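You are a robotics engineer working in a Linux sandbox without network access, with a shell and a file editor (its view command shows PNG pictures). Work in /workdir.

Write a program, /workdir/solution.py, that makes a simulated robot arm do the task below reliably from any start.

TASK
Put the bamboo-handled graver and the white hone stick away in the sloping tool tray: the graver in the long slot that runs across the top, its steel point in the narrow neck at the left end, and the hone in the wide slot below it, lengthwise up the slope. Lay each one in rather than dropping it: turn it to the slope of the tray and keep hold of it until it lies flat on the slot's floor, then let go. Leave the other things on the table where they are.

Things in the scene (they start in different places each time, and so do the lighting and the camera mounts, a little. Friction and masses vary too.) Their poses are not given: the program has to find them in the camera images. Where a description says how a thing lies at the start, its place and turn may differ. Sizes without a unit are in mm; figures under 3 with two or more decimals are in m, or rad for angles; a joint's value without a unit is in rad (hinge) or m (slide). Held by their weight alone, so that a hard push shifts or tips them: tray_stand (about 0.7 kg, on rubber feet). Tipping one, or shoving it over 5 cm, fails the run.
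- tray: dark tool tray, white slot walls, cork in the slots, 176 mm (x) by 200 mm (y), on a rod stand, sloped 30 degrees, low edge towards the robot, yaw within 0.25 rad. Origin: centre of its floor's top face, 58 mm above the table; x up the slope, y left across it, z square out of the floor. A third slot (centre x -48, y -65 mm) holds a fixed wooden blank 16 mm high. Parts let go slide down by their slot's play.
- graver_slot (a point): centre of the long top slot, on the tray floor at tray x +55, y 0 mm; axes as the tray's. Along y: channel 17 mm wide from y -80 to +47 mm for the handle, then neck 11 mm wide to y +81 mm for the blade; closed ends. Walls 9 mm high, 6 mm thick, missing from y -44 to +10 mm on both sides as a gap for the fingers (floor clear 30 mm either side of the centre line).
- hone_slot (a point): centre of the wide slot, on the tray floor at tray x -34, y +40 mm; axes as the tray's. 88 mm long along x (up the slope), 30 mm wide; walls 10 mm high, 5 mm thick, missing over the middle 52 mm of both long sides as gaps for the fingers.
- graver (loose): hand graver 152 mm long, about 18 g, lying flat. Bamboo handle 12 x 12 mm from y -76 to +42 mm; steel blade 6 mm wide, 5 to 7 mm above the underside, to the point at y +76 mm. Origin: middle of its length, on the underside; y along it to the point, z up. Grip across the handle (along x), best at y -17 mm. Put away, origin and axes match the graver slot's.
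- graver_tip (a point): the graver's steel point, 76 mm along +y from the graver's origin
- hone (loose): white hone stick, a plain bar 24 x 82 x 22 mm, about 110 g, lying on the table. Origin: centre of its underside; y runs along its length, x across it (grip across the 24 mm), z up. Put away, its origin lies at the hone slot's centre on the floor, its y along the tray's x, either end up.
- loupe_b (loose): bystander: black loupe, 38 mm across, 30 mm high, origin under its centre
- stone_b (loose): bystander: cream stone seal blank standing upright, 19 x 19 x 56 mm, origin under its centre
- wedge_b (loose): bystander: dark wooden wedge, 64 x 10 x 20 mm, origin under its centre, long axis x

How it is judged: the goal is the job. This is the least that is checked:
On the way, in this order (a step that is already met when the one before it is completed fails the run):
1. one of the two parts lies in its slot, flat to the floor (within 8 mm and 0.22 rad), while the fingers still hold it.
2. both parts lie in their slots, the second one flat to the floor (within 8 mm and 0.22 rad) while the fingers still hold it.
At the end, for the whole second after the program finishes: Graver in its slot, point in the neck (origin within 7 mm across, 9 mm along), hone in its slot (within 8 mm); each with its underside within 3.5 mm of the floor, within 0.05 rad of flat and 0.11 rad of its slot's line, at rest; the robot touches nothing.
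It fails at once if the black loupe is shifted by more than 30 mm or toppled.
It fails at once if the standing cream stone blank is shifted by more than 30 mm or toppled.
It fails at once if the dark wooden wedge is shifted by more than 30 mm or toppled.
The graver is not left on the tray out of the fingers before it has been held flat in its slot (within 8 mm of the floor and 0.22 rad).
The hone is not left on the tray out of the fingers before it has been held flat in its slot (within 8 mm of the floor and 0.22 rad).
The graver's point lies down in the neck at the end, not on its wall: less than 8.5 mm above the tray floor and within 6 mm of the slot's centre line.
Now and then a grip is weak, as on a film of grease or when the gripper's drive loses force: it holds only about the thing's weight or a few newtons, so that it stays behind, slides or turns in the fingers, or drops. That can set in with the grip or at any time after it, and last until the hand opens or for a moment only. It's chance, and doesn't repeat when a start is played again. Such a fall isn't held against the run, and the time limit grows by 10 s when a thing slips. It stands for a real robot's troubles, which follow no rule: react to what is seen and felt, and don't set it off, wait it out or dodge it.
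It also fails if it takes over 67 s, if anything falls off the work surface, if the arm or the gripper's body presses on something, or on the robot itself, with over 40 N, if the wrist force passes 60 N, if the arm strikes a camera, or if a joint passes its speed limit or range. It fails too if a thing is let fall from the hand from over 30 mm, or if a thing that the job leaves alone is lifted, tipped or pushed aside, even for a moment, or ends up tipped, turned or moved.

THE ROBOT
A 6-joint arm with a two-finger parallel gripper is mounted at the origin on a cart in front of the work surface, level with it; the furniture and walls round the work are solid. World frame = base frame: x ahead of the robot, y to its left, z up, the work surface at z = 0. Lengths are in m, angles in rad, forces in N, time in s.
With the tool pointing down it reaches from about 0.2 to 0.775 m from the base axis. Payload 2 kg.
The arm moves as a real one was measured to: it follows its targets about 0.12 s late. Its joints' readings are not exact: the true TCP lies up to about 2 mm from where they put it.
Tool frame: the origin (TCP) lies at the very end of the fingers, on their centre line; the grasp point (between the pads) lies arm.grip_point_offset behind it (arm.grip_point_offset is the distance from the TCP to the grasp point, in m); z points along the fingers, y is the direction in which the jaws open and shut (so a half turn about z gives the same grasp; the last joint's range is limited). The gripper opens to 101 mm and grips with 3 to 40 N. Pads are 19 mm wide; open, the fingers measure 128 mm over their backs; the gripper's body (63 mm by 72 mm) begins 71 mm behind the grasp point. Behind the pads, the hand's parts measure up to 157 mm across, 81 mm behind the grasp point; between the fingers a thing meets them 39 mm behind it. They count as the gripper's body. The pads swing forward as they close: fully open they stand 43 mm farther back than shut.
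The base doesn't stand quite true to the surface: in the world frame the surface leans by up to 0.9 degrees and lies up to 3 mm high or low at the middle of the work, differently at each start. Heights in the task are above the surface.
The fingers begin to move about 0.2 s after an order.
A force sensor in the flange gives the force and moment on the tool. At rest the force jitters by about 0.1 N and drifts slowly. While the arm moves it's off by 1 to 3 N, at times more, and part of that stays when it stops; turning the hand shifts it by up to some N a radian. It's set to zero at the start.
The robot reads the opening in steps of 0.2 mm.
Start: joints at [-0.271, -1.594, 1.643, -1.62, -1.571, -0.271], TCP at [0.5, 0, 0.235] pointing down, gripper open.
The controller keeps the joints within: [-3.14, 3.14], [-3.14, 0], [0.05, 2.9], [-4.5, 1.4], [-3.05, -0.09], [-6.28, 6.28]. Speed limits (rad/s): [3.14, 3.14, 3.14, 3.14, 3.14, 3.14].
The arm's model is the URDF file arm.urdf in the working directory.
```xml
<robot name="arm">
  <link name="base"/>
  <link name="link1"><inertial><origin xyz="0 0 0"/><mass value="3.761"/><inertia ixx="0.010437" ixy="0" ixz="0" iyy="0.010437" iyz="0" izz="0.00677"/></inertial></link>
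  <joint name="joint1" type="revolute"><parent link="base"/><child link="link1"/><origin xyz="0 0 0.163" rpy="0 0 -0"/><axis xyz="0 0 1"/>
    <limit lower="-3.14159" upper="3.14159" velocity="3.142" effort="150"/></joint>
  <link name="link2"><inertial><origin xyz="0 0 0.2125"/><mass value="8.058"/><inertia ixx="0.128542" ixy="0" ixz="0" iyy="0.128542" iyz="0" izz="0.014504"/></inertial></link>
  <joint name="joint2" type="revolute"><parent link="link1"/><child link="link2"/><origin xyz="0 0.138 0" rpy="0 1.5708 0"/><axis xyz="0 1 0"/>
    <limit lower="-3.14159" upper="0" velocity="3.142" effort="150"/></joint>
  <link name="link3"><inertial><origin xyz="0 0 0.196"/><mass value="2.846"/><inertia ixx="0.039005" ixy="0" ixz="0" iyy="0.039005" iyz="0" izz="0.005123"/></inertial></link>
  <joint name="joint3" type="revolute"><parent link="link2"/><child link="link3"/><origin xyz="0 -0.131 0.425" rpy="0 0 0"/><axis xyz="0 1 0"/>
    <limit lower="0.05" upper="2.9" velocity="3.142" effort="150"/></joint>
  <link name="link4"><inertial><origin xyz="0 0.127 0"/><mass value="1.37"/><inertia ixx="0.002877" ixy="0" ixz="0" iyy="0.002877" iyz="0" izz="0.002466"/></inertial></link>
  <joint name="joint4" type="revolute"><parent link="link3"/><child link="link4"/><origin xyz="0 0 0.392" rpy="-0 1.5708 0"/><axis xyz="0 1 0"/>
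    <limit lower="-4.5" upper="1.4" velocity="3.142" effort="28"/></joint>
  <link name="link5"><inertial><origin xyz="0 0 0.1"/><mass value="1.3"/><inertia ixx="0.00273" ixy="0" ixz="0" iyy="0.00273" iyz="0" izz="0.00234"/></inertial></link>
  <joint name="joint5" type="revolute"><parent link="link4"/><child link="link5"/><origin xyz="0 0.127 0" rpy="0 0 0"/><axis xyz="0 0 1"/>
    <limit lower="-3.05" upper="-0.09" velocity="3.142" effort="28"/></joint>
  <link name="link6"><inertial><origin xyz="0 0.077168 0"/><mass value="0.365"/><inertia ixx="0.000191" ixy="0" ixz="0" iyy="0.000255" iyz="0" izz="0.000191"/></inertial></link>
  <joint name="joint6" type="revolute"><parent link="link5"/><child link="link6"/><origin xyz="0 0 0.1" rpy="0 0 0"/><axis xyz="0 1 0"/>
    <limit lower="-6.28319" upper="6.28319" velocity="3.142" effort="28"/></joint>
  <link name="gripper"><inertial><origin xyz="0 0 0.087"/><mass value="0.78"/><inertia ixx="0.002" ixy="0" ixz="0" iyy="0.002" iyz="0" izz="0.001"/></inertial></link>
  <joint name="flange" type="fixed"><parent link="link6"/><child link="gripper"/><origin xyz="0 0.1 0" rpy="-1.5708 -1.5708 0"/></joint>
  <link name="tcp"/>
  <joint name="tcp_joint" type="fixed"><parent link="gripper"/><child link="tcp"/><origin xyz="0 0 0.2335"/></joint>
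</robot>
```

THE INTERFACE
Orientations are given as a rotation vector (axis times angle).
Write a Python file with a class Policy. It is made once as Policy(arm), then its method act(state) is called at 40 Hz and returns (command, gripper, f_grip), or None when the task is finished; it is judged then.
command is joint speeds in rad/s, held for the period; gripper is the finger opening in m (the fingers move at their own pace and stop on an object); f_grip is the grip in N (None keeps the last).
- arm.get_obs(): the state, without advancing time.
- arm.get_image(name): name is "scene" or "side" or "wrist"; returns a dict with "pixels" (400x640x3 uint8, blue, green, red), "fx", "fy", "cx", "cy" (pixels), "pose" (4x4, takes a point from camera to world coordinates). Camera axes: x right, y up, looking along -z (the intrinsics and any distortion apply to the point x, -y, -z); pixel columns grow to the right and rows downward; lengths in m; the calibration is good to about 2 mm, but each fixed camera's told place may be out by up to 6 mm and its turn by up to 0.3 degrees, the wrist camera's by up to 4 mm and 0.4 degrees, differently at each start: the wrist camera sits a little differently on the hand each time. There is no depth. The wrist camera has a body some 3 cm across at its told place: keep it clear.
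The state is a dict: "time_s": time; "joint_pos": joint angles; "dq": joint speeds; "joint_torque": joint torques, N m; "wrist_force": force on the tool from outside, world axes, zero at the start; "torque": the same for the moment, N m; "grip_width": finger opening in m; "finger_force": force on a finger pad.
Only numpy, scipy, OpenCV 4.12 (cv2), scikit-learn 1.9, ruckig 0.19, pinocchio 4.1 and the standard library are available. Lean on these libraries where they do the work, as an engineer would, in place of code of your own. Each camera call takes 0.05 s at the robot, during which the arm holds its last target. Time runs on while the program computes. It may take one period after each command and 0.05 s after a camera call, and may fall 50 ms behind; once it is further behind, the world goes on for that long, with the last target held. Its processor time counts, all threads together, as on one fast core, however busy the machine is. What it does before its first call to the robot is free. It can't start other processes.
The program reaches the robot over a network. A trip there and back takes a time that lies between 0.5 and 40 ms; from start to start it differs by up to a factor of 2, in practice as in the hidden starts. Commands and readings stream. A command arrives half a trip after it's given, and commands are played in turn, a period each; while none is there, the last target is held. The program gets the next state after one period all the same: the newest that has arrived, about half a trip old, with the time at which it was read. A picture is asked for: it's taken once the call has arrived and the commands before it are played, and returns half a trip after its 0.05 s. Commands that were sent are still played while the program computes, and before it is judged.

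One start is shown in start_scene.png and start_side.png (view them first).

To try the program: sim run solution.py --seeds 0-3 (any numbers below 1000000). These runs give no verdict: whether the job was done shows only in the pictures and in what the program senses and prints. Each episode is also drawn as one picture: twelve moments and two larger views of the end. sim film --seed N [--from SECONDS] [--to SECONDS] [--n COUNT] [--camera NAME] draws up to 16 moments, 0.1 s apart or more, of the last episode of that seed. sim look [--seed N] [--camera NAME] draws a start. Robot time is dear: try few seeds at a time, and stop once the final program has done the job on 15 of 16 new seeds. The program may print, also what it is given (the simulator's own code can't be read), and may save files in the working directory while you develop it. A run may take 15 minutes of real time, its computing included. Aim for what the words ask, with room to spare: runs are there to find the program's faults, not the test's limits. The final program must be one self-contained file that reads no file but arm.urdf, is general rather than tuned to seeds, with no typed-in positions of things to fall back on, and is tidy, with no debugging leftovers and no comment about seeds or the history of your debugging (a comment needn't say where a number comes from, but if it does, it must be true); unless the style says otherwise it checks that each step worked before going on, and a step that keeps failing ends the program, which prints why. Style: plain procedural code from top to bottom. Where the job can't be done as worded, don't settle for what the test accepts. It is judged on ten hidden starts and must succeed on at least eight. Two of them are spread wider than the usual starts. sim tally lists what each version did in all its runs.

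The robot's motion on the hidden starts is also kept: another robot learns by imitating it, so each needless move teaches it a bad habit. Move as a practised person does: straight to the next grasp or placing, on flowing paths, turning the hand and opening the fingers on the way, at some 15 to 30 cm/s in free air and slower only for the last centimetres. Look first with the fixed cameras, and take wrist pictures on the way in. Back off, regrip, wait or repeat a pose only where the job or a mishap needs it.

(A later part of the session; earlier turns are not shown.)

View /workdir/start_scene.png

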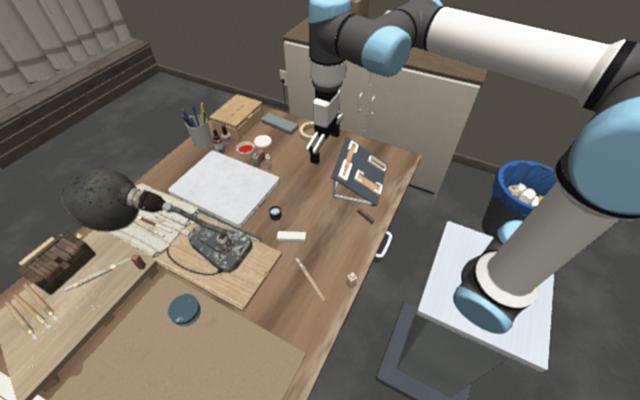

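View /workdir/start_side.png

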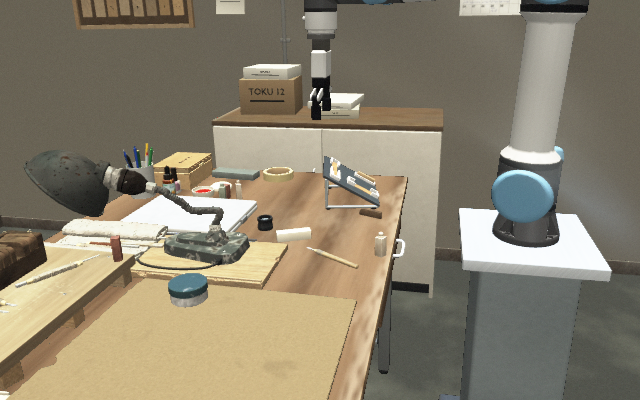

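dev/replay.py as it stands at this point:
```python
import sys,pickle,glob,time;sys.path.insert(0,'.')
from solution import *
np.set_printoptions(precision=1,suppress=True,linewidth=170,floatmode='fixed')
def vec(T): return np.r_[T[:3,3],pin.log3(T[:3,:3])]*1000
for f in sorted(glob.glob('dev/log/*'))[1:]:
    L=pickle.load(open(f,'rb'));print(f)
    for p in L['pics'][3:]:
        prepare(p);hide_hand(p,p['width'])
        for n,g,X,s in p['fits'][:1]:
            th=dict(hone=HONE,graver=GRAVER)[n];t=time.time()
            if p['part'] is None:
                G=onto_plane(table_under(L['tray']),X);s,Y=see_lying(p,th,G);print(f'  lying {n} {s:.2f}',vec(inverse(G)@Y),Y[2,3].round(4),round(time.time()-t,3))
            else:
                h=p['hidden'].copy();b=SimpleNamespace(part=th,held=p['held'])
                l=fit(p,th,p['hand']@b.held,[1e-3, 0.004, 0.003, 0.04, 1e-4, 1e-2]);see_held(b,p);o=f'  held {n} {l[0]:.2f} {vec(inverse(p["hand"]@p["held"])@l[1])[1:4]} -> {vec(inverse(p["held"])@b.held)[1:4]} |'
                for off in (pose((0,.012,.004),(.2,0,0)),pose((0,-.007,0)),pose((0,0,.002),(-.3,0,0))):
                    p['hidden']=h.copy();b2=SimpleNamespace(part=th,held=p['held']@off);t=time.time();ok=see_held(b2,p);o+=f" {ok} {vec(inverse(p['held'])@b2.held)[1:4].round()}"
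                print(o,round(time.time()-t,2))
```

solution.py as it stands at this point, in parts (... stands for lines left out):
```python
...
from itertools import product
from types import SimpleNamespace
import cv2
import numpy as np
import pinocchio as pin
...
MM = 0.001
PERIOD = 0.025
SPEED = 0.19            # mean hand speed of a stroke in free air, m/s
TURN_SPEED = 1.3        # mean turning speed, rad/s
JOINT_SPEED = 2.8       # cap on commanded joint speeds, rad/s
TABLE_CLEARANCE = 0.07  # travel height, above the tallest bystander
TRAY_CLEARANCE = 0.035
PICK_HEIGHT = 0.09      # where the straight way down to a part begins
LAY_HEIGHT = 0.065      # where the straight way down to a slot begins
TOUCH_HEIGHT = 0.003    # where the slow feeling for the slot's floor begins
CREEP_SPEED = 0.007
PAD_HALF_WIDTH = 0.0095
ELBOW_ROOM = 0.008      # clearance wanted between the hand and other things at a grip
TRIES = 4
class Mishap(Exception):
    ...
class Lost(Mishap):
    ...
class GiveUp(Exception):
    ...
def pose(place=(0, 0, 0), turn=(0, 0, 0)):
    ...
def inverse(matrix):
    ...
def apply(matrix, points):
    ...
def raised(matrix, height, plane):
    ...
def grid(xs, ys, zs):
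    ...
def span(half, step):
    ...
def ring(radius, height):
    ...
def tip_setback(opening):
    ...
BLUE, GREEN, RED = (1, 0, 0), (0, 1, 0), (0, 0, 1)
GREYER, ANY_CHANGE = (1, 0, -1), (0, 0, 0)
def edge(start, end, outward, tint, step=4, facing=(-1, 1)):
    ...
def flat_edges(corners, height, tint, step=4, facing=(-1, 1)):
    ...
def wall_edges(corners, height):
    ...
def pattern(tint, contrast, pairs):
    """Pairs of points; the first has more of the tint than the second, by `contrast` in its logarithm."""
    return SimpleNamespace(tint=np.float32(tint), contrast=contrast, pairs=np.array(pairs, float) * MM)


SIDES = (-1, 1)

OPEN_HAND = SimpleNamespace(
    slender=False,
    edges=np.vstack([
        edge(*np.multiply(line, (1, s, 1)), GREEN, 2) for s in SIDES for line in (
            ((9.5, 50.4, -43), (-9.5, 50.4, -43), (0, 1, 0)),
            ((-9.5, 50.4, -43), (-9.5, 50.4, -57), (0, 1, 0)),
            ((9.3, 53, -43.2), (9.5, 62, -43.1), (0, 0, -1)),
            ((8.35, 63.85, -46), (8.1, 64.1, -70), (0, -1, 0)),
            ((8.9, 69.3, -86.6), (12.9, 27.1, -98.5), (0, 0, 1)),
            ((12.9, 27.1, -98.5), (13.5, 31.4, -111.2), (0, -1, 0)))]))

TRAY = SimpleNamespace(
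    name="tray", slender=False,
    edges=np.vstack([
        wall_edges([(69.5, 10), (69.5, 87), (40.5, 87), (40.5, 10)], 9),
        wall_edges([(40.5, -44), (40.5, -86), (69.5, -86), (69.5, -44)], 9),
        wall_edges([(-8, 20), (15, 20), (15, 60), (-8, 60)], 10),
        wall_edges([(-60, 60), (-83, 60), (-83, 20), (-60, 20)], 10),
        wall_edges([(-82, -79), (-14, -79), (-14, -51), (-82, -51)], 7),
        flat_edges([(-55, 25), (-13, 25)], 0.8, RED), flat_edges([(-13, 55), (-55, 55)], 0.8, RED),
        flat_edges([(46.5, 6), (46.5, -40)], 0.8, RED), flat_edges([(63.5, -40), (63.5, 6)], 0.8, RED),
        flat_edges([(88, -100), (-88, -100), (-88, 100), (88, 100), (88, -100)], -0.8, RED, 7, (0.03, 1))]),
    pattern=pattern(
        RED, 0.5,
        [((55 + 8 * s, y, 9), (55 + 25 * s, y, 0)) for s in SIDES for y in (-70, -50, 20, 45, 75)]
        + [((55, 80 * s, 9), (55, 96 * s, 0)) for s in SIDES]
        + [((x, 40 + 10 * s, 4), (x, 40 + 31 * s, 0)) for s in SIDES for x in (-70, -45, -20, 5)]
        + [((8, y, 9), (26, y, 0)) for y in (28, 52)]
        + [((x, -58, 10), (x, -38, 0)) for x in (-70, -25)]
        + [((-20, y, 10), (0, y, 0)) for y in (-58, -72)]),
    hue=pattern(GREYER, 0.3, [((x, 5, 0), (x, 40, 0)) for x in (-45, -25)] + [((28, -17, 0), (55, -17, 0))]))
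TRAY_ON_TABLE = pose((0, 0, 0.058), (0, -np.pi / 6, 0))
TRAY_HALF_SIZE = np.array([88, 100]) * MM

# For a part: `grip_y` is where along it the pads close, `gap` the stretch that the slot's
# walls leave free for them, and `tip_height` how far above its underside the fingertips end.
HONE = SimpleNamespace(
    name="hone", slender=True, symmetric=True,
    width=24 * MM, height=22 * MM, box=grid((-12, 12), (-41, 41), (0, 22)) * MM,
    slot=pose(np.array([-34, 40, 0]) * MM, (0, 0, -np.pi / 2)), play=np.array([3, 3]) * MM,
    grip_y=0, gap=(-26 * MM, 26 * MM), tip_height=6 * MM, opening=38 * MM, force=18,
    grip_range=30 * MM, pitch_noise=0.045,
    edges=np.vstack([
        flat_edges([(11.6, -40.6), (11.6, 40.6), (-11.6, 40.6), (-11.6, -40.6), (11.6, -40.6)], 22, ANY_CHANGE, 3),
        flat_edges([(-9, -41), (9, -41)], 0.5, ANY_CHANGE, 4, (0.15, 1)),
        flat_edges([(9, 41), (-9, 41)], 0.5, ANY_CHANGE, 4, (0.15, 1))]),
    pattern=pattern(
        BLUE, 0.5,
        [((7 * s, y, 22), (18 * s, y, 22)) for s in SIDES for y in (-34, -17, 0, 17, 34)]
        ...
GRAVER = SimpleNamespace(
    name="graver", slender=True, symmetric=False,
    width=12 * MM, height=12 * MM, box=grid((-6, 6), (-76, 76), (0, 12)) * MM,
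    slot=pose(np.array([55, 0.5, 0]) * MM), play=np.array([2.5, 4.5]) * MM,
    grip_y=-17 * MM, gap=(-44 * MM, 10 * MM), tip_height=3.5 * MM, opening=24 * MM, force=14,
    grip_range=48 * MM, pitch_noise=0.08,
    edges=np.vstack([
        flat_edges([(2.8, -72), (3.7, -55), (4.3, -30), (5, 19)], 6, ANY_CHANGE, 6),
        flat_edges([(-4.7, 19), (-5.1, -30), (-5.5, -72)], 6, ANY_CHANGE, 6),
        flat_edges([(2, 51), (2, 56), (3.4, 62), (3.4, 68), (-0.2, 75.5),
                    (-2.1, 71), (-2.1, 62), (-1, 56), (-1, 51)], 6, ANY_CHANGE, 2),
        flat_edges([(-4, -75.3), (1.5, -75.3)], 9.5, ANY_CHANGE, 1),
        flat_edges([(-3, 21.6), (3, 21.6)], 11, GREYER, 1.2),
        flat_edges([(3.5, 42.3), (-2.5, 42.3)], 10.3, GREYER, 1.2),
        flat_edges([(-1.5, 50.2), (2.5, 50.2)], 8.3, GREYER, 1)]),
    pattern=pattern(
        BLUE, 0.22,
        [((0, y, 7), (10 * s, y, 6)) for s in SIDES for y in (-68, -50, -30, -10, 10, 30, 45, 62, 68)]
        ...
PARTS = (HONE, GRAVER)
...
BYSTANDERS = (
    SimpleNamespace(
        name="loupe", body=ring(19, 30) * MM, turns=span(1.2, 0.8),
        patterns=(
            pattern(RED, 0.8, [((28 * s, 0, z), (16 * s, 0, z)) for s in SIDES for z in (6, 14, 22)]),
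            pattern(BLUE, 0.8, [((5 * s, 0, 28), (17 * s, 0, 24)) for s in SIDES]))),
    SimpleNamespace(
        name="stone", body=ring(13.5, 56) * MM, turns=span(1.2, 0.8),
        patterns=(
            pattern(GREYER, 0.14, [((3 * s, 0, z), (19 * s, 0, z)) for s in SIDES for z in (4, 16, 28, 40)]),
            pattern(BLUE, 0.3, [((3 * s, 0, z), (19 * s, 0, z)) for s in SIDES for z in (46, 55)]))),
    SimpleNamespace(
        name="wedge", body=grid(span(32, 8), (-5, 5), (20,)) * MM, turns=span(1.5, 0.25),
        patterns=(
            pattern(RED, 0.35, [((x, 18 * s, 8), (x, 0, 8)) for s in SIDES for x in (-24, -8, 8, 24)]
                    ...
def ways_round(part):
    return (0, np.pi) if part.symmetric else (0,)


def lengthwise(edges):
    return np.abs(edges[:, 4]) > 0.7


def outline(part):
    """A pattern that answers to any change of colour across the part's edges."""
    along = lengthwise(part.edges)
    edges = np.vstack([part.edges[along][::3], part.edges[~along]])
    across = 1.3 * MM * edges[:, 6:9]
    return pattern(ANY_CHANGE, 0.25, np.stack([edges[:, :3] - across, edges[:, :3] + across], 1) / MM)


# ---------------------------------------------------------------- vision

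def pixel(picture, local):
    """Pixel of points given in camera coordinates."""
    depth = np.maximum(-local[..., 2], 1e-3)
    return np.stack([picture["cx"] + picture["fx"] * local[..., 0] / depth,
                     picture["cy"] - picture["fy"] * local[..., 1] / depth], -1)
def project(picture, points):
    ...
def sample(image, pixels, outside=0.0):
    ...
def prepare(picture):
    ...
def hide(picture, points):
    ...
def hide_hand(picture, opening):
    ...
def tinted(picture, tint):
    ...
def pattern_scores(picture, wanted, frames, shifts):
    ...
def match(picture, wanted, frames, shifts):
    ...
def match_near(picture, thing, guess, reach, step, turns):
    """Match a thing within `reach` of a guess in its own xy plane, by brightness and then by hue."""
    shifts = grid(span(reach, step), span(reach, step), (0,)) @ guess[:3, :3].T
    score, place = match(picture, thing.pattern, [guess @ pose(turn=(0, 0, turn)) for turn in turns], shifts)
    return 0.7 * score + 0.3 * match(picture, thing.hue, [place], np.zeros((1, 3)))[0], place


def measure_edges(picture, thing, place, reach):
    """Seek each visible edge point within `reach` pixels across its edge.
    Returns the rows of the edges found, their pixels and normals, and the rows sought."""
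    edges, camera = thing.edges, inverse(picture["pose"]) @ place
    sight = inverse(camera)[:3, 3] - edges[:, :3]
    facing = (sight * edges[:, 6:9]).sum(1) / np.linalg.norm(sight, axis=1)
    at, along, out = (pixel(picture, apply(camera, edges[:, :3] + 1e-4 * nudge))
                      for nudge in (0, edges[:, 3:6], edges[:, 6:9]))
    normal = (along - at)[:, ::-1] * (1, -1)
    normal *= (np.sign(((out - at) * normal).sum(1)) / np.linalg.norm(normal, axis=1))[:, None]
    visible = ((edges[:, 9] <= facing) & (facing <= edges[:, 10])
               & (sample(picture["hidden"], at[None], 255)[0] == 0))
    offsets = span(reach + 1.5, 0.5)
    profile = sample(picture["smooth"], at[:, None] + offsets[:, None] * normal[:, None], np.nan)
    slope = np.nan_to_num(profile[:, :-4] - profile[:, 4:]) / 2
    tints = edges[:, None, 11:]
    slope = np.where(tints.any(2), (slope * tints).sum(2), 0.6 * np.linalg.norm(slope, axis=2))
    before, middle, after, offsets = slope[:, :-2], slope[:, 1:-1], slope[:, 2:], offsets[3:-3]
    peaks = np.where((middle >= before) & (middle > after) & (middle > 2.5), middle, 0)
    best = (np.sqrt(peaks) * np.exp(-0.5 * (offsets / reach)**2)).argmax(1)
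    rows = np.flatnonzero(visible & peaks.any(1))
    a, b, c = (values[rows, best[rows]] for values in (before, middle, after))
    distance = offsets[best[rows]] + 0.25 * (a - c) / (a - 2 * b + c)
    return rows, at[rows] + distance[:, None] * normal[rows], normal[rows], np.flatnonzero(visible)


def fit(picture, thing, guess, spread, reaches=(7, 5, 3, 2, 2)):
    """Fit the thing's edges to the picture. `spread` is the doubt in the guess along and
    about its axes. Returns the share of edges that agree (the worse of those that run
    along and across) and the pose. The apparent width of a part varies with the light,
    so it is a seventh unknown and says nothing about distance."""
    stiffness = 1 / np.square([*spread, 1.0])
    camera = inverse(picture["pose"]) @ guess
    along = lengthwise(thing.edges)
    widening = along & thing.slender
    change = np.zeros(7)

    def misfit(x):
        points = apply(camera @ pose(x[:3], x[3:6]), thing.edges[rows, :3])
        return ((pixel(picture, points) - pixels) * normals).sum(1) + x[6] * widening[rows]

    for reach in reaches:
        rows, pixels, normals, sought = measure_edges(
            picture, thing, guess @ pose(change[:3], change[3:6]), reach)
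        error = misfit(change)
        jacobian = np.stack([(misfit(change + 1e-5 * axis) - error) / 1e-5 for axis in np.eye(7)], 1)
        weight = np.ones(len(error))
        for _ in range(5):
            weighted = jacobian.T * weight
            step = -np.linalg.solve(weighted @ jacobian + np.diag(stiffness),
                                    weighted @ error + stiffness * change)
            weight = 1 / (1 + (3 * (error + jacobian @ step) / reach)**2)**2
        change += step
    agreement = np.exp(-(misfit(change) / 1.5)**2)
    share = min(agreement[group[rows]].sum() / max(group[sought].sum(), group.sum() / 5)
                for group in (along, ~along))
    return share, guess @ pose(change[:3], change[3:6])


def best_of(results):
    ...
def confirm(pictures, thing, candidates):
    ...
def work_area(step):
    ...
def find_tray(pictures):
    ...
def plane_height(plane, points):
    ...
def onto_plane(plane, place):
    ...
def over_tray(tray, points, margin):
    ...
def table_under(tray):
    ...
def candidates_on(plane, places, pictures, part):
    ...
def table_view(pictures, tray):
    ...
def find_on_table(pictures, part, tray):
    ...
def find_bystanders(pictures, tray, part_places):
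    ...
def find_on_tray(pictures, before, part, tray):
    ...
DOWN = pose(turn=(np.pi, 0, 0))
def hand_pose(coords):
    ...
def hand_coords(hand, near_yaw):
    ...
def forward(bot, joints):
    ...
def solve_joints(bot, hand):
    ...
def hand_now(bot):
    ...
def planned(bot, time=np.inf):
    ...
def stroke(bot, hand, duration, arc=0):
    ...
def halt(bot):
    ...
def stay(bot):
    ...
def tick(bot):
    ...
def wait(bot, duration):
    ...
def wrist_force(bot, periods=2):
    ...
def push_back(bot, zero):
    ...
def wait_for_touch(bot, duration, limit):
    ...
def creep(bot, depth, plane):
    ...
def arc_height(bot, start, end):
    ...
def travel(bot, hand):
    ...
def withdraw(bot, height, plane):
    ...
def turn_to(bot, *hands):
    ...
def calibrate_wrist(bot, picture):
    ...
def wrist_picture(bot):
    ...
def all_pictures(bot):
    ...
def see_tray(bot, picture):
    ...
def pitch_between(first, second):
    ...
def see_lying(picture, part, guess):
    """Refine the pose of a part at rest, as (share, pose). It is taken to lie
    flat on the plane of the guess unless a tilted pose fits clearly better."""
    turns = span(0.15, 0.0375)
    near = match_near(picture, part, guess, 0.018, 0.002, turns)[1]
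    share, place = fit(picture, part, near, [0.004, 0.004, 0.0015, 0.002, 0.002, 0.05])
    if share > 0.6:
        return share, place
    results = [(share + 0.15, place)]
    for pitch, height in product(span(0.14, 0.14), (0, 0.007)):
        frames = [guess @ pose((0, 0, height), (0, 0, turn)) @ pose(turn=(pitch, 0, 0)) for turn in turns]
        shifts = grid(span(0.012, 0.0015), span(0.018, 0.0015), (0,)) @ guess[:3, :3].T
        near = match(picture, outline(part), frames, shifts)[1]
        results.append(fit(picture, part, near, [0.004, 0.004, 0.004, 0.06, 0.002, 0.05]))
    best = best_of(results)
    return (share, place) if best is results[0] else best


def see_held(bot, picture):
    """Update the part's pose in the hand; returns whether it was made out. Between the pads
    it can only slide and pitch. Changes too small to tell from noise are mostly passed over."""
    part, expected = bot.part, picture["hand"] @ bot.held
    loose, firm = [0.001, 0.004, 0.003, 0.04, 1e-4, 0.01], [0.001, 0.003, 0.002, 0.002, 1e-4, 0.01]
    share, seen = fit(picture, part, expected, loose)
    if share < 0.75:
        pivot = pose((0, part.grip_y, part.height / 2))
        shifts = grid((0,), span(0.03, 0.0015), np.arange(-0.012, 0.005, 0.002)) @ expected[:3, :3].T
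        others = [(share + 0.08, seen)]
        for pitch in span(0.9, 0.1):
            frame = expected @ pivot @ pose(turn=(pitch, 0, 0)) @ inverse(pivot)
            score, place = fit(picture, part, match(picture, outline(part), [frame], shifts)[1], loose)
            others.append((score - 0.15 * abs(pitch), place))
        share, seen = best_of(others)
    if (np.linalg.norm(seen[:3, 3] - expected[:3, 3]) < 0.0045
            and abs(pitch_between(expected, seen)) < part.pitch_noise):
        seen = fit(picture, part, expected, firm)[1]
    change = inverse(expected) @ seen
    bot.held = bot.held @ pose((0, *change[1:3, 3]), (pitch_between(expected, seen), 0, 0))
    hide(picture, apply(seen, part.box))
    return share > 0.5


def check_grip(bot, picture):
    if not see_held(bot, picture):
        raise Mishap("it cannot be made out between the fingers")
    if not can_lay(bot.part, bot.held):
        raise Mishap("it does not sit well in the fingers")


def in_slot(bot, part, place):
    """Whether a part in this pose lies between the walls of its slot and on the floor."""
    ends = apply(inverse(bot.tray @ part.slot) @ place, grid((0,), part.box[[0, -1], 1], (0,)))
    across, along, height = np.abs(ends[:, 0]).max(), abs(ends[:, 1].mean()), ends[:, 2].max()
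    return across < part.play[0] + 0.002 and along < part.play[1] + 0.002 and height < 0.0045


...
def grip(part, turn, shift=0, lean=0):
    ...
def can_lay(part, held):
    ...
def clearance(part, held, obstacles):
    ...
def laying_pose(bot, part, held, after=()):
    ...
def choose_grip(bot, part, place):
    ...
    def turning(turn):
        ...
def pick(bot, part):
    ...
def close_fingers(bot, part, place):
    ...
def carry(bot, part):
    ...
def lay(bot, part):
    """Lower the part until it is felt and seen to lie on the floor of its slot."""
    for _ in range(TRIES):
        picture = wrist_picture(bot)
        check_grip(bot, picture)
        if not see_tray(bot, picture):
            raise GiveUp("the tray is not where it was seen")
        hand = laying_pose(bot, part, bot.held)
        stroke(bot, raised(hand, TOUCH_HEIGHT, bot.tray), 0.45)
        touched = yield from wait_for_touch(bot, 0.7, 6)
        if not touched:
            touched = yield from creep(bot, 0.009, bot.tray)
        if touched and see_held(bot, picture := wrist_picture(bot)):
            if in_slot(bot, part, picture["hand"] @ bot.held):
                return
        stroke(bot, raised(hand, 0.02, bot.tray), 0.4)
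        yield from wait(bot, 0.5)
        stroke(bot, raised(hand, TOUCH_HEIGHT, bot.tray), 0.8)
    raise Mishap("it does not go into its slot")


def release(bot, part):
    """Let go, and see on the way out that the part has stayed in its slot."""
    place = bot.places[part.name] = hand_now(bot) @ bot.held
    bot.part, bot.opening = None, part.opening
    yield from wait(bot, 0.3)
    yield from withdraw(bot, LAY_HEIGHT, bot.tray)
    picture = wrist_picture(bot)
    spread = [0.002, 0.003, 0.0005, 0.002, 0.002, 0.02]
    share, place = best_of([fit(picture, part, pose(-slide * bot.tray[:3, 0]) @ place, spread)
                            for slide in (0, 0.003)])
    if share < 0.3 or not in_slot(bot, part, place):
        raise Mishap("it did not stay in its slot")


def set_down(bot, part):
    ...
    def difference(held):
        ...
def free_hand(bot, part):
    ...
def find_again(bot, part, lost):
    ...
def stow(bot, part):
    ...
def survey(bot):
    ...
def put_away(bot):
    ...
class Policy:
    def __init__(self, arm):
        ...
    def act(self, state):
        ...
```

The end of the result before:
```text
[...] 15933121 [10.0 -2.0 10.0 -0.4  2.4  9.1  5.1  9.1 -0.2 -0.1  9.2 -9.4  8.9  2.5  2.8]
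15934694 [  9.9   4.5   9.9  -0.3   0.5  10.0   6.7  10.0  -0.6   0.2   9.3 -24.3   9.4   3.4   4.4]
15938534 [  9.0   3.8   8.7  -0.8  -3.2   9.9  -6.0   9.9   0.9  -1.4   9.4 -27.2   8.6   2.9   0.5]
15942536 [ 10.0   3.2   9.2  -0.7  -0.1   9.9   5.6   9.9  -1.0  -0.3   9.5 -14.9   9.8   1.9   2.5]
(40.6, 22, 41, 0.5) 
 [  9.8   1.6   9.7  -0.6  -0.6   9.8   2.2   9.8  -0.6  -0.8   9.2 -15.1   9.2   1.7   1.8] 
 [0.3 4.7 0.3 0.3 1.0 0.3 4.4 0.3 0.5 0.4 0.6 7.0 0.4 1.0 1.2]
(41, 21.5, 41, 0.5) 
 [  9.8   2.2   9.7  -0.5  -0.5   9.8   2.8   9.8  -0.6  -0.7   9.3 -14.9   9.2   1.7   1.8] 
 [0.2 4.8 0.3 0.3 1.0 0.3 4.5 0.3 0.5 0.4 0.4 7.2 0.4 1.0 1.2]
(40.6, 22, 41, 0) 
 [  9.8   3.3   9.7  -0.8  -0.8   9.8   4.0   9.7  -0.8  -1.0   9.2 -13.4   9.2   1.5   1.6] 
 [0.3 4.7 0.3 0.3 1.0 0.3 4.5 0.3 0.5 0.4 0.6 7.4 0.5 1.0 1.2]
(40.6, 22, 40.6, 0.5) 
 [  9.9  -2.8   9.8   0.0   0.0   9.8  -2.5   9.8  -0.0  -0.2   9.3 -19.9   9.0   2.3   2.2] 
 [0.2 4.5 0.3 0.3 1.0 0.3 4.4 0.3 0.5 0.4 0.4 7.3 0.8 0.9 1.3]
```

```bash
cd /workdir; python - <<'E'
s=open('solution.py').read()
def rep(a,b,n=1):
    global s
    assert s.count(a)>=1,a
    s=s.replace(a,b)
def block(a,b,new):
    global s
    i=s.index(a);j=s.index(b,i);s=s[:i]+new+s[j:]
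block("    edges=np.vstack([\n        flat_edges([(11.6","    pattern=pattern(\n        BLUE, 0.5",'''    edges=np.vstack([  # the silhouette only, as the creases fade in some light
        flat_edges(rectangle(11.6, 40.6), 22, ANY_CHANGE, 3, (-1, 0.06)),
        flat_edges(rectangle(12, 40.6), 0.5, ANY_CHANGE, 3, (0.06, 1))]),
''')
rep("flat_edges([(88, -100), (-88, -100), (-88, 100), (88, 100), (88, -100)],","flat_edges(rectangle(88, 100)[::-1],")
rep("def ring(",'''def rectangle(x, y):
    return [(x, -y), (x, y), (-x, y), (-x, -y), (x, -y)]


def ring(''')
block("def outline(","# ---------------------------------------------------------------- vision",'''def outline(part, eye):
    """A pattern that answers to any change of colour across the edges seen from `eye`."""
    edges = part.edges[showing(part.edges, eye)]
    along = lengthwise(edges)
    edges = np.vstack([edges[along][::3], edges[~along]])
    across = 1.3 * MM * edges[:, 6:9]
    return pattern(ANY_CHANGE, 0.25, np.stack([edges[:, :3] - across, edges[:, :3] + across], 1) / MM)


''')
rep("def outline(",'''def showing(edges, eye):
    sight = eye - edges[:, :3]
    facing = (sight * edges[:, 6:9]).sum(1) / np.linalg.norm(sight, axis=1)
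    return (edges[:, 9] <= facing) & (facing <= edges[:, 10])


def outline(''')
rep('''    sight = inverse(camera)[:3, 3] - edges[:, :3]
    facing = (sight * edges[:, 6:9]).sum(1) / np.linalg.norm(sight, axis=1)
''','')
rep('''    visible = ((edges[:, 9] <= facing) & (facing <= edges[:, 10])
               & (sample(picture["hidden"], at[None], 255)[0] == 0))''','''    visible = showing(edges, inverse(camera)[:3, 3]) & (sample(picture["hidden"], at[None], 255)[0] == 0)''')
rep("def measure_edges(",'''def match_outline(picture, part, frames, shifts):
    """The pose in which the part's outline lies best on changes of colour."""
    eye = (inverse(frames[len(frames) // 2]) @ picture["pose"])[:3, 3]
    return match(picture, outline(part, eye), frames, shifts)[1]


def measure_edges(''')
rep("match(picture, outline(part), frames, shifts)[1]","match_outline(picture, part, frames, shifts)")
rep("match(picture, outline(part), [frame], shifts)[1]","match_outline(picture, part, [frame], shifts)")
rep("group.sum() / 5)","6)")
block("def see_held","def check_grip",'''def see_held(bot, picture, seated=False):
    """Update the part's pose in the hand; returns whether it was made out. Between the pads it
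    can only slide and pitch. A pitch too small to tell from noise is passed over, and so is any
    small change once the part is `seated`, where the slot's walls confuse its outline."""
    part, expected = bot.part, picture["hand"] @ bot.held
    loose, firm = [0.001, 0.004, 0.003, 0.04, 1e-4, 0.01], [0.001, 0.003, 0.002, 0.002, 1e-4, 0.01]
    share, seen = fit(picture, part, expected, loose)
    if share < (0.55 if seated else 0.72):
        pivot = pose((0, part.grip_y, part.height / 2))
        shifts = grid((0,), span(0.03, 0.0015), np.arange(-0.012, 0.005, 0.002)) @ expected[:3, :3].T
        others = [(share + 0.1, seen)]
        for pitch in span(0.9, 0.1):
            frame = expected @ pivot @ pose(turn=(pitch, 0, 0)) @ inverse(pivot)
            score, place = fit(picture, part, match_outline(picture, part, [frame], shifts), loose)
            others.append((score - 0.15 * abs(pitch), place))
        share, seen = best_of(others)
    moved, pitch = np.linalg.norm(seen[:3, 3] - expected[:3, 3]), abs(pitch_between(expected, seen))
    if seated and moved < 0.007 and pitch < 0.09:
        seen = expected
    elif moved < 0.0045 and pitch < part.pitch_noise:
        seen = fit(picture, part, expected, firm)[1]
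    change = inverse(expected) @ seen
    bot.held = bot.held @ pose((0, *change[1:3, 3]), (pitch_between(expected, seen), 0, 0))
    hide(picture, apply(seen, part.box))
    return share > 0.5


''')
rep("pitch_noise=0.045","pitch_noise=0.035")
rep("along < part.play[1] + 0.002","along < part.play[1] + 0.0035")
rep('''    for _ in range(TRIES):
        picture = wrist_picture(bot)
        check_grip''','''    for again in (False, True):
        if again:
            stroke(bot, raised(hand, 0.025, bot.tray), 0.4)
            yield from wait(bot, 0.45)
            stroke(bot, raised(hand, TOUCH_HEIGHT, bot.tray), 0.75)
        picture = wrist_picture(bot)
        check_grip''')
rep('''        if touched and see_held(bot, picture := wrist_picture(bot)):
            if in_slot(bot, part, picture["hand"] @ bot.held):
                return
        stroke(bot, raised(hand, 0.02, bot.tray), 0.4)
        yield from wait(bot, 0.5)
        stroke(bot, raised(hand, TOUCH_HEIGHT, bot.tray), 0.8)
''','''        picture = wrist_picture(bot)
        if touched and see_held(bot, picture, seated=True) and in_slot(bot, part, picture["hand"] @ bot.held):
            return
''')
rep('''    for again in (False, True):
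        if again:
            stroke(bot, raised(hand, 0.025, bot.tray), 0.4)
            yield from wait(bot, 0.45)
            stroke(bot, raised(hand, TOUCH_HEIGHT, bot.tray), 0.75)
''','''    for again in (False, True):
        if again:
            hand = laying_pose(bot, part, bot.held)
            yield from withdraw(bot, 0.025, bot.tray)
            stroke(bot, raised(hand, TOUCH_HEIGHT, bot.tray), 0.75)
''')
open('solution.py','w').write(s)
E
cat > dev/replay.py <<'E'
import sys,pickle,glob,time;sys.path.insert(0,'.')
from solution import *
np.set_printoptions(precision=1,suppress=True,linewidth=200,floatmode='fixed')
def vec(T): return np.r_[T[:3,3],pin.log3(T[:3,:3])]*1000
N=sys.argv[1]
for f in sorted(glob.glob('dev/log/*')):
    L=pickle.load(open(f,'rb'));o=f[8:16];th=dict(hone=HONE,graver=GRAVER)[N]
    P=[p for p in L['pics'][3:] if p['fits'] and p['fits'][0][0]==N][:5]
    if len(P)<5 or [p['part'] for p in P]!=[None,N,N,N,None]:continue
    for p in P:prepare(p);hide_hand(p,p['width'])
    G=onto_plane(table_under(L['tray']),P[0]['fits'][0][2]);s,Y=see_lying(P[0],th,G);o+=f' lying {s:.2f} {vec(inverse(G)@Y)[1:3]}'
    b=SimpleNamespace(part=th,held=P[1]['held'],tray=L['tray']);H=b.held
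    for k in(1,2,3):
        p=P[k];h=p['hidden'].copy();s,l=fit(p,th,p['hand']@b.held,[1e-3,.004,.003,.04,1e-4,.01]);o+=f' | {s:.2f} {vec(inverse(p["hand"]@b.held)@l)[1:4]}'
        if len(sys.argv)>2 and k<3:
            for off in (pose((0,.012,.004),(.2,0,0)),pose((0,-.007,0)),pose((0,0,.002),(-.3,0,0))):
                p['hidden']=h.copy();b2=SimpleNamespace(part=th,held=b.held@off);ok=see_held(b2,p);o+=f" {'' if ok else 'X'}{vec(inverse(b.held)@b2.held)[1:4].round().astype(int)}"
        p['hidden']=h;see_held(b,p,k==3)
    pl=P[3]['hand']@b.held;o+=f" seat {(inverse(b.tray@th.slot)@pl)[:3,3]*1000}"
    s,X=best_of([fit(P[4],th,pose(-sl*b.tray[:3,0])@pl,[0.002, 0.003, 0.0005, 0.002, 0.002, 0.02]) for sl in(0,.003)]);print(o,f'out {s:.2f}',(inverse(b.tray@th.slot)@X)[:3,3]*1000)
E
python dev/replay.py hone; python dev/replay.py graver; python dev/replay.py hone o | cut -c28-200;  python dev/replay.py graver o | cut -c28-200
```

```text
15370535 lying 0.98 [0.4 0.5] | 0.99 [ 0.1 -0.4  0.9] | 0.99 [ 0.2 -0.2  1.9] | 0.95 [-2.3  2.2 25.5] seat [-0.4 -1.2  0.4] out 0.96 [-0.6 -3.4  0.4]
15370611 lying 0.99 [-1.2  2.0] | 1.00 [-0.2  0.7  6.7] | 1.00 [ 0.1 -0.1  2.5] | 0.95 [-1.6  1.7 19.6] seat [-0.3 -1.0  0.2] out 0.92 [-0.5 -3.6  0.4]
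15371782 lying 0.99 [-0.1  0.4] | 0.99 [-0.0 -0.4  3.2] | 1.00 [ 0.3 -0.4  4.6] | 0.94 [-1.9  1.6 25.0] seat [-0.2 -1.1  0.6] out 0.90 [-0.3 -3.4  0.6]
15373938 lying 0.99 [ 0.0 -0.2] | 0.99 [0.1 0.5 2.5] | 0.98 [-0.0 -0.0  4.9] | 0.96 [-0.9  1.0  9.0] seat [-0.0  0.1  0.5] out 0.88 [-0.4 -3.1  0.8]
15381235 lying 0.97 [ 3.1 -3.9] | 0.99 [ 0.1 -0.2 -3.1] | 1.00 [-0.0 -0.0 -0.0] | 0.94 [-2.2  2.2 23.3] seat [-0.4 -1.3  0.7] out 0.93 [-0.6 -3.8  0.6]
15381608 lying 0.98 [-1.4  2.9] | 1.00 [-0.4  2.3 16.5] | 1.00 [ 0.1 -0.0  2.7] | 0.92 [-1.0  0.8 10.6] seat [-0.2 -0.1  0.8] out 0.95 [ 0.4 -3.4  0.8]
15381703 lying 0.98 [0.3 1.5] | 0.99 [-0.1 -0.1  6.3] | 0.96 [ 0.4 -0.4  0.7] | 0.95 [-2.6  2.8 31.1] seat [-0.5 -1.6  0.7] out 0.95 [-0.6 -3.8  0.8]
15384560 lying 0.99 [-0.4  1.2] | 0.96 [-0.2  0.5  8.6] | 0.91 [ 0.2 -0.3  1.9] | 0.94 [-1.8  1.8 20.7] seat [-0.2 -0.9  0.7] out 0.93 [-0.5 -3.9  0.8]
15909749 lying 0.99 [ 0.7 -0.6] | 1.00 [ 0.5 -0.4 -1.9] | 1.00 [ 0.1 -0.2  4.7] | 0.95 [-1.4  1.8 17.1] seat [ 0.2 -0.7  0.4] out 0.88 [-0.0 -3.7  0.6]
15909974 lying 0.93 [ 0.2 -0.4] | 0.98 [ 0.3 -0.5 -0.9] | 0.99 [ 0.1 -0.2  1.5] | 0.97 [-1.9  1.8 21.1] seat [-0.3 -1.0  0.0] out 0.96 [-0.5 -3.4  0.2]
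15920718 lying 0.99 [-0.2  0.2] | 0.98 [ 0.0 -0.2  1.6] | 1.00 [ 0.4 -0.6  0.1] | 0.98 [-2.5  2.4 23.4] seat [-0.3 -1.1  0.6] out 0.87 [-0.5 -3.3  0.6]
15921784 lying 1.00 [0.6 0.3] | 0.99 [0.1 0.0 1.8] | 0.99 [-0.1  0.0  0.6] | 0.80 [ 0.5 -0.4 -1.5] seat [0.5 0.8 2.0] out 0.81 [ 0.6 -4.2  2.1]
15921948 lying 0.91 [ 0.4 -0.7] | 1.00 [ 0.5 -0.7 -0.3] | 0.99 [ 0.1 -0.2  3.2] | 0.88 [-1.8  1.9 20.0] seat [ 0.2 -0.7  0.1] out 0.96 [ 0.3 -3.3  0.2]
15933121 lying 0.99 [-0.2  0.6] | 1.00 [-0.1  0.4  6.1] | 0.91 [-0.2 -2.3 -3.5] | 0.91 [-2.3  2.0 19.8] seat [-0.1 -1.2  1.1] out 0.88 [-0.2 -3.2  1.0]
15934694 lying 0.68 [0.8 0.7] | 0.99 [-0.3 -0.7  0.4] | 1.00 [ 0.3 -0.4  0.0] | 0.91 [-3.4  3.2 33.3] seat [-1.1 -2.4  1.4] out 0.66 [-1.0 -4.4  1.5]
15938534 lying 0.89 [-0.5 -1.4] | 0.91 [0.2 0.8 0.4] | 1.00 [-1.5  1.5  8.5] | 0.94 [-1.9  2.1 20.6] seat [-0.1 -0.7  0.2] out 0.93 [-0.4 -3.6  0.3]
15370535 lying 0.90 [0.1 0.3] | 0.90 [ 0.3  0.4 11.4] | 0.86 [ 0.4  0.0 20.8] | 0.87 [-0.2 -0.3 -4.4] seat [ 0.2 -0.1  1.0] out 0.80 [-2.7 -0.2  0.9]
15370611 lying 0.88 [0.2 1.2] | 0.86 [0.5 0.1 8.7] | 0.88 [-0.1 -0.3 -0.5] | 0.90 [ -0.4   1.4 -35.7] seat [ 0.1 -0.1  0.5] out 0.71 [-3.2 -0.4  0.7]
15371782 lying 0.88 [-0.0  0.4] | 0.93 [ 0.3 -0.4 -1.7] | 0.88 [-0.0 -0.2 -0.1] | 0.93 [ -0.4   1.1 -30.0] seat [ 0.1 -0.1  1.2] out 0.77 [-2.9 -0.3  1.2]
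15381235 lying 0.95 [0.1 1.0] | 0.92 [-0.1 -1.4  4.4] | 0.89 [-0.1  0.2 -2.3] | 0.92 [-0.1 -0.1 -1.6] seat [ 0.2 -0.1  0.5] out 0.76 [-3.0 -0.3  0.6]
15381608 lying 0.89 [0.1 0.6] | 0.90 [ -0.1   1.4 -28.9] | 0.85 [0.2 0.7 7.6] | 0.92 [ -0.3   1.4 -38.2] seat [ 0.1 -0.1  0.4] out 0.87 [-2.9 -0.0  0.6]
15381703 lying 0.94 [-0.1  0.9] | 0.94 [ 0.0 -0.9  3.1] | 0.87 [ 0.2 -0.1 13.6] | 0.91 [ -0.2   0.1 -14.0] seat [ 0.1 -0.1  0.7] out 0.75 [-3.0 -0.2  0.9]
15384560 lying 0.95 [0.0 0.6] | 0.95 [-0.2 -0.1  6.1] | 0.88 [-0.0 -0.3  5.8] | 0.90 [-0.1  0.4 -9.8] seat [ 0.2 -0.2  0.2] out 0.69 [-3.1 -0.1  0.4]
15909749 lying 0.87 [0.0 0.7] | 0.91 [0.1 0.9 1.9] | 0.88 [0.2 0.4 6.3] | 0.89 [ 0.1 -0.3 10.5] seat [ 0.1 -0.0  1.8] out 0.81 [-3.3 -0.1  1.6]
15909974 lying 0.84 [0.0 0.1] | 0.91 [ 0.1 -0.2  4.9] | 0.91 [-0.0 -0.1  4.6] | 0.90 [-0.2 -0.0 -9.9] seat [ 0.1 -0.0  1.1] out 0.72 [-2.4  0.1  1.0]
15920718 lying 0.94 [-0.0  0.3] | 0.93 [-0.0 -1.1 -5.6] | 0.86 [-0.0 -0.6 12.5] | 0.91 [-0.2 -0.5 -0.2] seat [ 0.1 -0.0  1.1] out 0.80 [-2.9 -0.3  1.2]
15921948 lying 0.96 [ 0.1 -0.1] | 0.89 [-0.2 -0.1  4.8] | 0.84 [ 0.2  0.2 11.0] | 0.90 [ -0.3   1.8 -39.0] seat [ 0.1 -0.1  0.0] out 0.80 [-2.9  0.1  0.2]
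15924356 lying 0.94 [0.0 0.4] | 0.96 [ 0.1 -0.1  1.1] | 0.89 [-0.2 -0.3  1.1] | 0.93 [ -0.3   1.1 -39.0] seat [ 0.2 -0.1  0.8] out 0.82 [-2.9  0.0  1.0]
15933121 lying 0.90 [0.0 0.9] | 0.90 [ 0.3 -0.2 -3.5] | 0.85 [-0.3 -0.5 -6.0] | 0.86 [ -0.4   1.2 -40.9] seat [ 0.1 -0.1  0.5] out 0.77 [-2.5 -0.1  0.6]
15934694 lying 0.91 [0.0 0.2] | 0.97 [ 0.4 -0.1  3.4] | 0.88 [ 0.3  0.2 14.6] | 0.91 [ -0.3  -0.2 -12.1] seat [ 0.2 -0.1  1.3] out 0.73 [-3.5 -0.6  1.4]
15938534 lying 0.97 [0.0 0.5] | 0.96 [ 0.2 -0.3  5.5] | 0.85 [0.2 1.2 1.3] | 0.91 [-0.2  1.8 -2.9] seat [ 0.3 -0.2 -0.8] out 0.71 [-3.0 -0.6 -0.7]
15942536 lying 0.90 [0.2 0.9] | 0.94 [-0.2 -0.6 -5.0] | 0.88 [0.5 0.5 2.6] | 0.89 [ -1.1  -0.3 -15.9] seat [ 0.2 -0.1  1.6] out 0.81 [-3.0 -0.4  1.5]
5] | 0.99 [ 0.1 -0.4  0.9] [ 2 -4 79] [ 11 -12 -41] [   1    5 -251] | 0.99 [ 0.2 -0.2  1.9] [ 2 -3 74] [ 0 -1  9] [   1    5 -248] | 0.95 [-2.3  2.2 25.5] seat [-0.4 -1.2  
2.0] | 1.00 [-0.2  0.7  6.7] [ 1 -2 70] [ 0  0 27] [   1    5 -245] | 1.00 [ 0.1 -0.1  2.5] [0 0 4] [0 0 2] [   1    5 -249] | 0.95 [-1.6  1.7 19.6] seat [-0.3 -1.0  0.2] ou
0.4] | 0.99 [-0.0 -0.4  3.2] [ 2 -4 81] [ 0 -1 17] [   1    5 -251] | 1.00 [ 0.3 -0.4  4.6] [ 2 -3 76] [ 1 -1 17] [   1    5 -248] | 0.94 [-1.9  1.6 25.0] seat [-0.2 -1.1  0
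0.2] | 0.99 [0.1 0.5 2.5] [ 2 -3 77] [0 1 0] [   1    5 -246] | 0.98 [-0.0 -0.0  4.9] [ 2 -3 75] [0 0 7] [   1    5 -250] | 0.96 [-0.9  1.0  9.0] seat [-0.0  0.1  0.5] out 0
3.9] | 0.99 [ 0.1 -0.2 -3.1] [  8  -8 -92] [ 10 -11 -46] [  8  -8 -90] | 1.00 [-0.0 -0.0 -0.0] [0 0 6] [0 0 6] [   0    5 -247] | 0.94 [-2.2  2.2 23.3] seat [-0.4 -1.3  0.7]
2.9] | 1.00 [-0.4  2.3 16.5] [ 1 -1 94] [  7  -4 -99] [   1    7 -230] | 1.00 [ 0.1 -0.0  2.7] [ 2 -3 73] [0 0 5] [   1    5 -242] | 0.92 [-1.0  0.8 10.6] seat [-0.2 -0.1  0
5] | 0.99 [-0.1 -0.1  6.3] [ 2 -3 87] [ 2 -3 81] [   0    5 -247] | 0.96 [ 0.4 -0.4  0.7] [ 0 -1  4] [ 1 -1  5] [ -1   3 -58] | 0.95 [-2.6  2.8 31.1] seat [-0.5 -1.6  0.7] o
1.2] | 0.96 [-0.2  0.5  8.6] [ 1 -2 74] [ 1 -2 74] [   1    5 -246] | 0.91 [ 0.2 -0.3  1.9] [ 2 -4 82] [   8   -7 -101] [   1    5 -249] | 0.94 [-1.8  1.8 20.7] seat [-0.2 -
0.6] | 1.00 [ 0.5 -0.4 -1.9] [ 3 -4 77] [ 1 -1  3] [   1    5 -251] | 1.00 [ 0.1 -0.2  4.7] [ 2 -3 80] [0 0 4] [   1    5 -248] | 0.95 [-1.4  1.8 17.1] seat [ 0.2 -0.7  0.4]
0.4] | 0.98 [ 0.3 -0.5 -0.9] [ 2 -4 71] [ 0 -1  0] [   1    5 -253] | 0.99 [ 0.1 -0.2  1.5] [ 2 -3 72] [ 0  0 -1] [   1    5 -250] | 0.97 [-1.9  1.8 21.1] seat [-0.3 -1.0  0
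0.2] | 0.98 [ 0.0 -0.2  1.6] [  9  -9 -67] [   8   -7 -107] [   1    5 -251] | 1.00 [ 0.4 -0.6  0.1] [ 2 -3 72] [ 1 -1  4] [   1    5 -247] | 0.98 [-2.5  2.4 23.4] seat [-0.
3] | 0.99 [0.1 0.0 1.8] [ 2 -3 72] [0 0 5] [   1    5 -250] | 0.99 [-0.1  0.0  0.6] [ 2 -3 77] [ 0  0 -2] [   0    7 -300] | 0.80 [ 0.5 -0.4 -1.5] seat [0.5 0.8 2.0] out 0.8
0.7] | 1.00 [ 0.5 -0.7 -0.3] [  9   3 200] [ 10 -11 -62] [   1    5 -253] | 0.99 [ 0.1 -0.2  3.2] [ 2 -3 74] [ 0 -1 16] [   1    5 -248] | 0.88 [-1.8  1.9 20.0] seat [ 0.2 -
0.6] | 1.00 [-0.1  0.4  6.1] [ 1 -2 66] [ 11 -11 -29] [   1    5 -243] | 0.91 [-0.2 -2.3 -3.5] [   7   -8 -128] [   7   -8 -123] [   0    4 -261] | 0.91 [-2.3  2.0 19.8] sea
7] | 0.99 [-0.3 -0.7  0.4] [  9 -10 -52] [ 4 -6 63] [  0   0 -74] | 1.00 [ 0.3 -0.4  0.0] [ 2 -3 69] [ 0 -1  5] [ 1 -1  6] | 0.91 [-3.4  3.2 33.3] seat [-1.1 -2.4  1.4] out 
1.4] | 0.91 [0.2 0.8 0.4] [   5   -3 -110] [   5   -3 -110] [   0    6 -234] | 1.00 [-1.5  1.5  8.5] [ 0 -1 66] [-2  2  5] [  -1    6 -236] | 0.94 [-1.9  2.1 20.6] seat [-0.
3] | 0.90 [ 0.3  0.4 11.4] [  5   3 202] [ -1   0 -53] [  0   2 -59] | 0.86 [ 0.4  0.0 20.8] [ 0  0 17] [ 0  0 10] [  -1    6 -158] | 0.87 [-0.2 -0.3 -4.4] seat [ 0.2 -0.1  
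2] | 0.86 [0.5 0.1 8.7] [1 0 7] [1 0 9] [  0   2 -72] | 0.88 [-0.1 -0.3 -0.5] [0 0 4] [0 0 3] [ -1   4 -92] | 0.90 [ -0.4   1.4 -35.7] seat [ 0.1 -0.1  0.5] out 0.71 [-3.2 -
0.4] | 0.93 [ 0.3 -0.4 -1.7] [ 0  0 -2] [ 0 -1 -3] [ 0  0 -2] | 0.88 [-0.0 -0.2 -0.1] [0 0 1] [0 0 0] [0 0 1] | 0.93 [ -0.4   1.1 -30.0] seat [ 0.1 -0.1  1.2] out 0.77 [-2.9
0] | 0.92 [-0.1 -1.4  4.4] [ -1  -4 -61] [ 0 -2 16] [ 0 -2  7] | 0.89 [-0.1  0.2 -2.3] [ 0 -1  3] [0 0 0] [ 0  1 -5] | 0.92 [-0.1 -0.1 -1.6] seat [ 0.2 -0.1  0.5] out 0.76 [
6] | 0.90 [ -0.1   1.4 -28.9] [  0   1 -29] [  0   2 -28] [  0   2 -28] | 0.85 [0.2 0.7 7.6] [0 1 9] [0 1 8] [  0   5 -92] | 0.92 [ -0.3   1.4 -38.2] seat [ 0.1 -0.1  0.4] o
0.9] | 0.94 [ 0.0 -0.9  3.1] [ 0 -2 10] [ 0 -2  9] [ 0 -1  2] | 0.87 [ 0.2 -0.1 13.6] [ 0 -1 18] [ 0 -1 16] [ 0  0 13] | 0.91 [ -0.2   0.1 -14.0] seat [ 0.1 -0.1  0.7] out 0
6] | 0.95 [-0.2 -0.1  6.1] [ -1  -1 -56] [ 0 -1 13] [ -1   0 -61] | 0.88 [-0.0 -0.3  5.8] [ 0 -1 10] [ 0 -1 10] [ -1   2 -70] | 0.90 [-0.1  0.4 -9.8] seat [ 0.2 -0.2  0.2] o
7] | 0.91 [0.1 0.9 1.9] [  1  -8 108] [ -3  -9 -71] [ 0  1 -1] | 0.88 [0.2 0.4 6.3] [  5   3 194] [0 0 8] [0 1 5] | 0.89 [ 0.1 -0.3 10.5] seat [ 0.1 -0.0  1.8] out 0.81 [-3.
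1] | 0.91 [ 0.1 -0.2  4.9] [  -2    1 -142] [  -2    2 -145] [ 0 -1 10] | 0.91 [-0.0 -0.1  4.6] [0 0 7] [0 0 6] [0 0 5] | 0.90 [-0.2 -0.0 -9.9] seat [ 0.1 -0.0  1.1] out 0.7
0.3] | 0.93 [-0.0 -1.1 -5.6] [  6   4 198] [  0  -2 -12] [ 0 -1 -6] | 0.86 [-0.0 -0.6 12.5] [ 0 -1 15] [ 0 -1 15] [  -1    5 -164] | 0.91 [-0.2 -0.5 -0.2] seat [ 0.1 -0.0  1
0.1] | 0.89 [-0.2 -0.1  4.8] [0 0 5] [0 0 5] [ -1   4 -94] | 0.84 [ 0.2  0.2 11.0] [0 0 5] [  0   3 -72] [0 0 4] | 0.90 [ -0.3   1.8 -39.0] seat [ 0.1 -0.1  0.0] out 0.80 [-
4] | 0.96 [ 0.1 -0.1  1.1] [0 0 1] [0 0 1] [0 0 1] | 0.89 [-0.2 -0.3  1.1] [ 2  0 99] [ -1   1 -75] [  -3    3 -300] | 0.93 [ -0.3   1.1 -39.0] seat [ 0.2 -0.1  0.8] out 0.8
9] | 0.90 [ 0.3 -0.2 -3.5] [ 0  0 -2] [ 0  0 -3] [  -3    3 -300] | 0.85 [-0.3 -0.5 -6.0] [ 0  0 -4] [ 0 -1 -8] [ -1   4 -97] | 0.86 [ -0.4   1.2 -40.9] seat [ 0.1 -0.1  0.5
2] | 0.97 [ 0.4 -0.1  3.4] [ 0 -1  7] [ 0 -1  7] [1 0 3] | 0.88 [ 0.3  0.2 14.6] [ 0  1 13] [ 0  1 13] [  0   2 -64] | 0.91 [ -0.3  -0.2 -12.1] seat [ 0.2 -0.1  1.3] out 0.7
5] | 0.96 [ 0.2 -0.3  5.5] [ -1   0 -48] [  0   1 -54] [ 0 -1  7] | 0.85 [0.2 1.2 1.3] [0 1 3] [0 1 2] [ 0  2 -6] | 0.91 [-0.2  1.8 -2.9] seat [ 0.3 -0.2 -0.8] out 0.71 [-3.
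9] | 0.94 [-0.2 -0.6 -5.0] [ -5  -3 -80] [ -2  -2 -23] [ -5  -3 -84] | 0.88 [0.5 0.5 2.6] [ -3  -2 -66] [ -1  -1 -17] [ -2   0 -65] | 0.89 [ -1.1  -0.3 -15.9] seat [ 0.2 -0.
```

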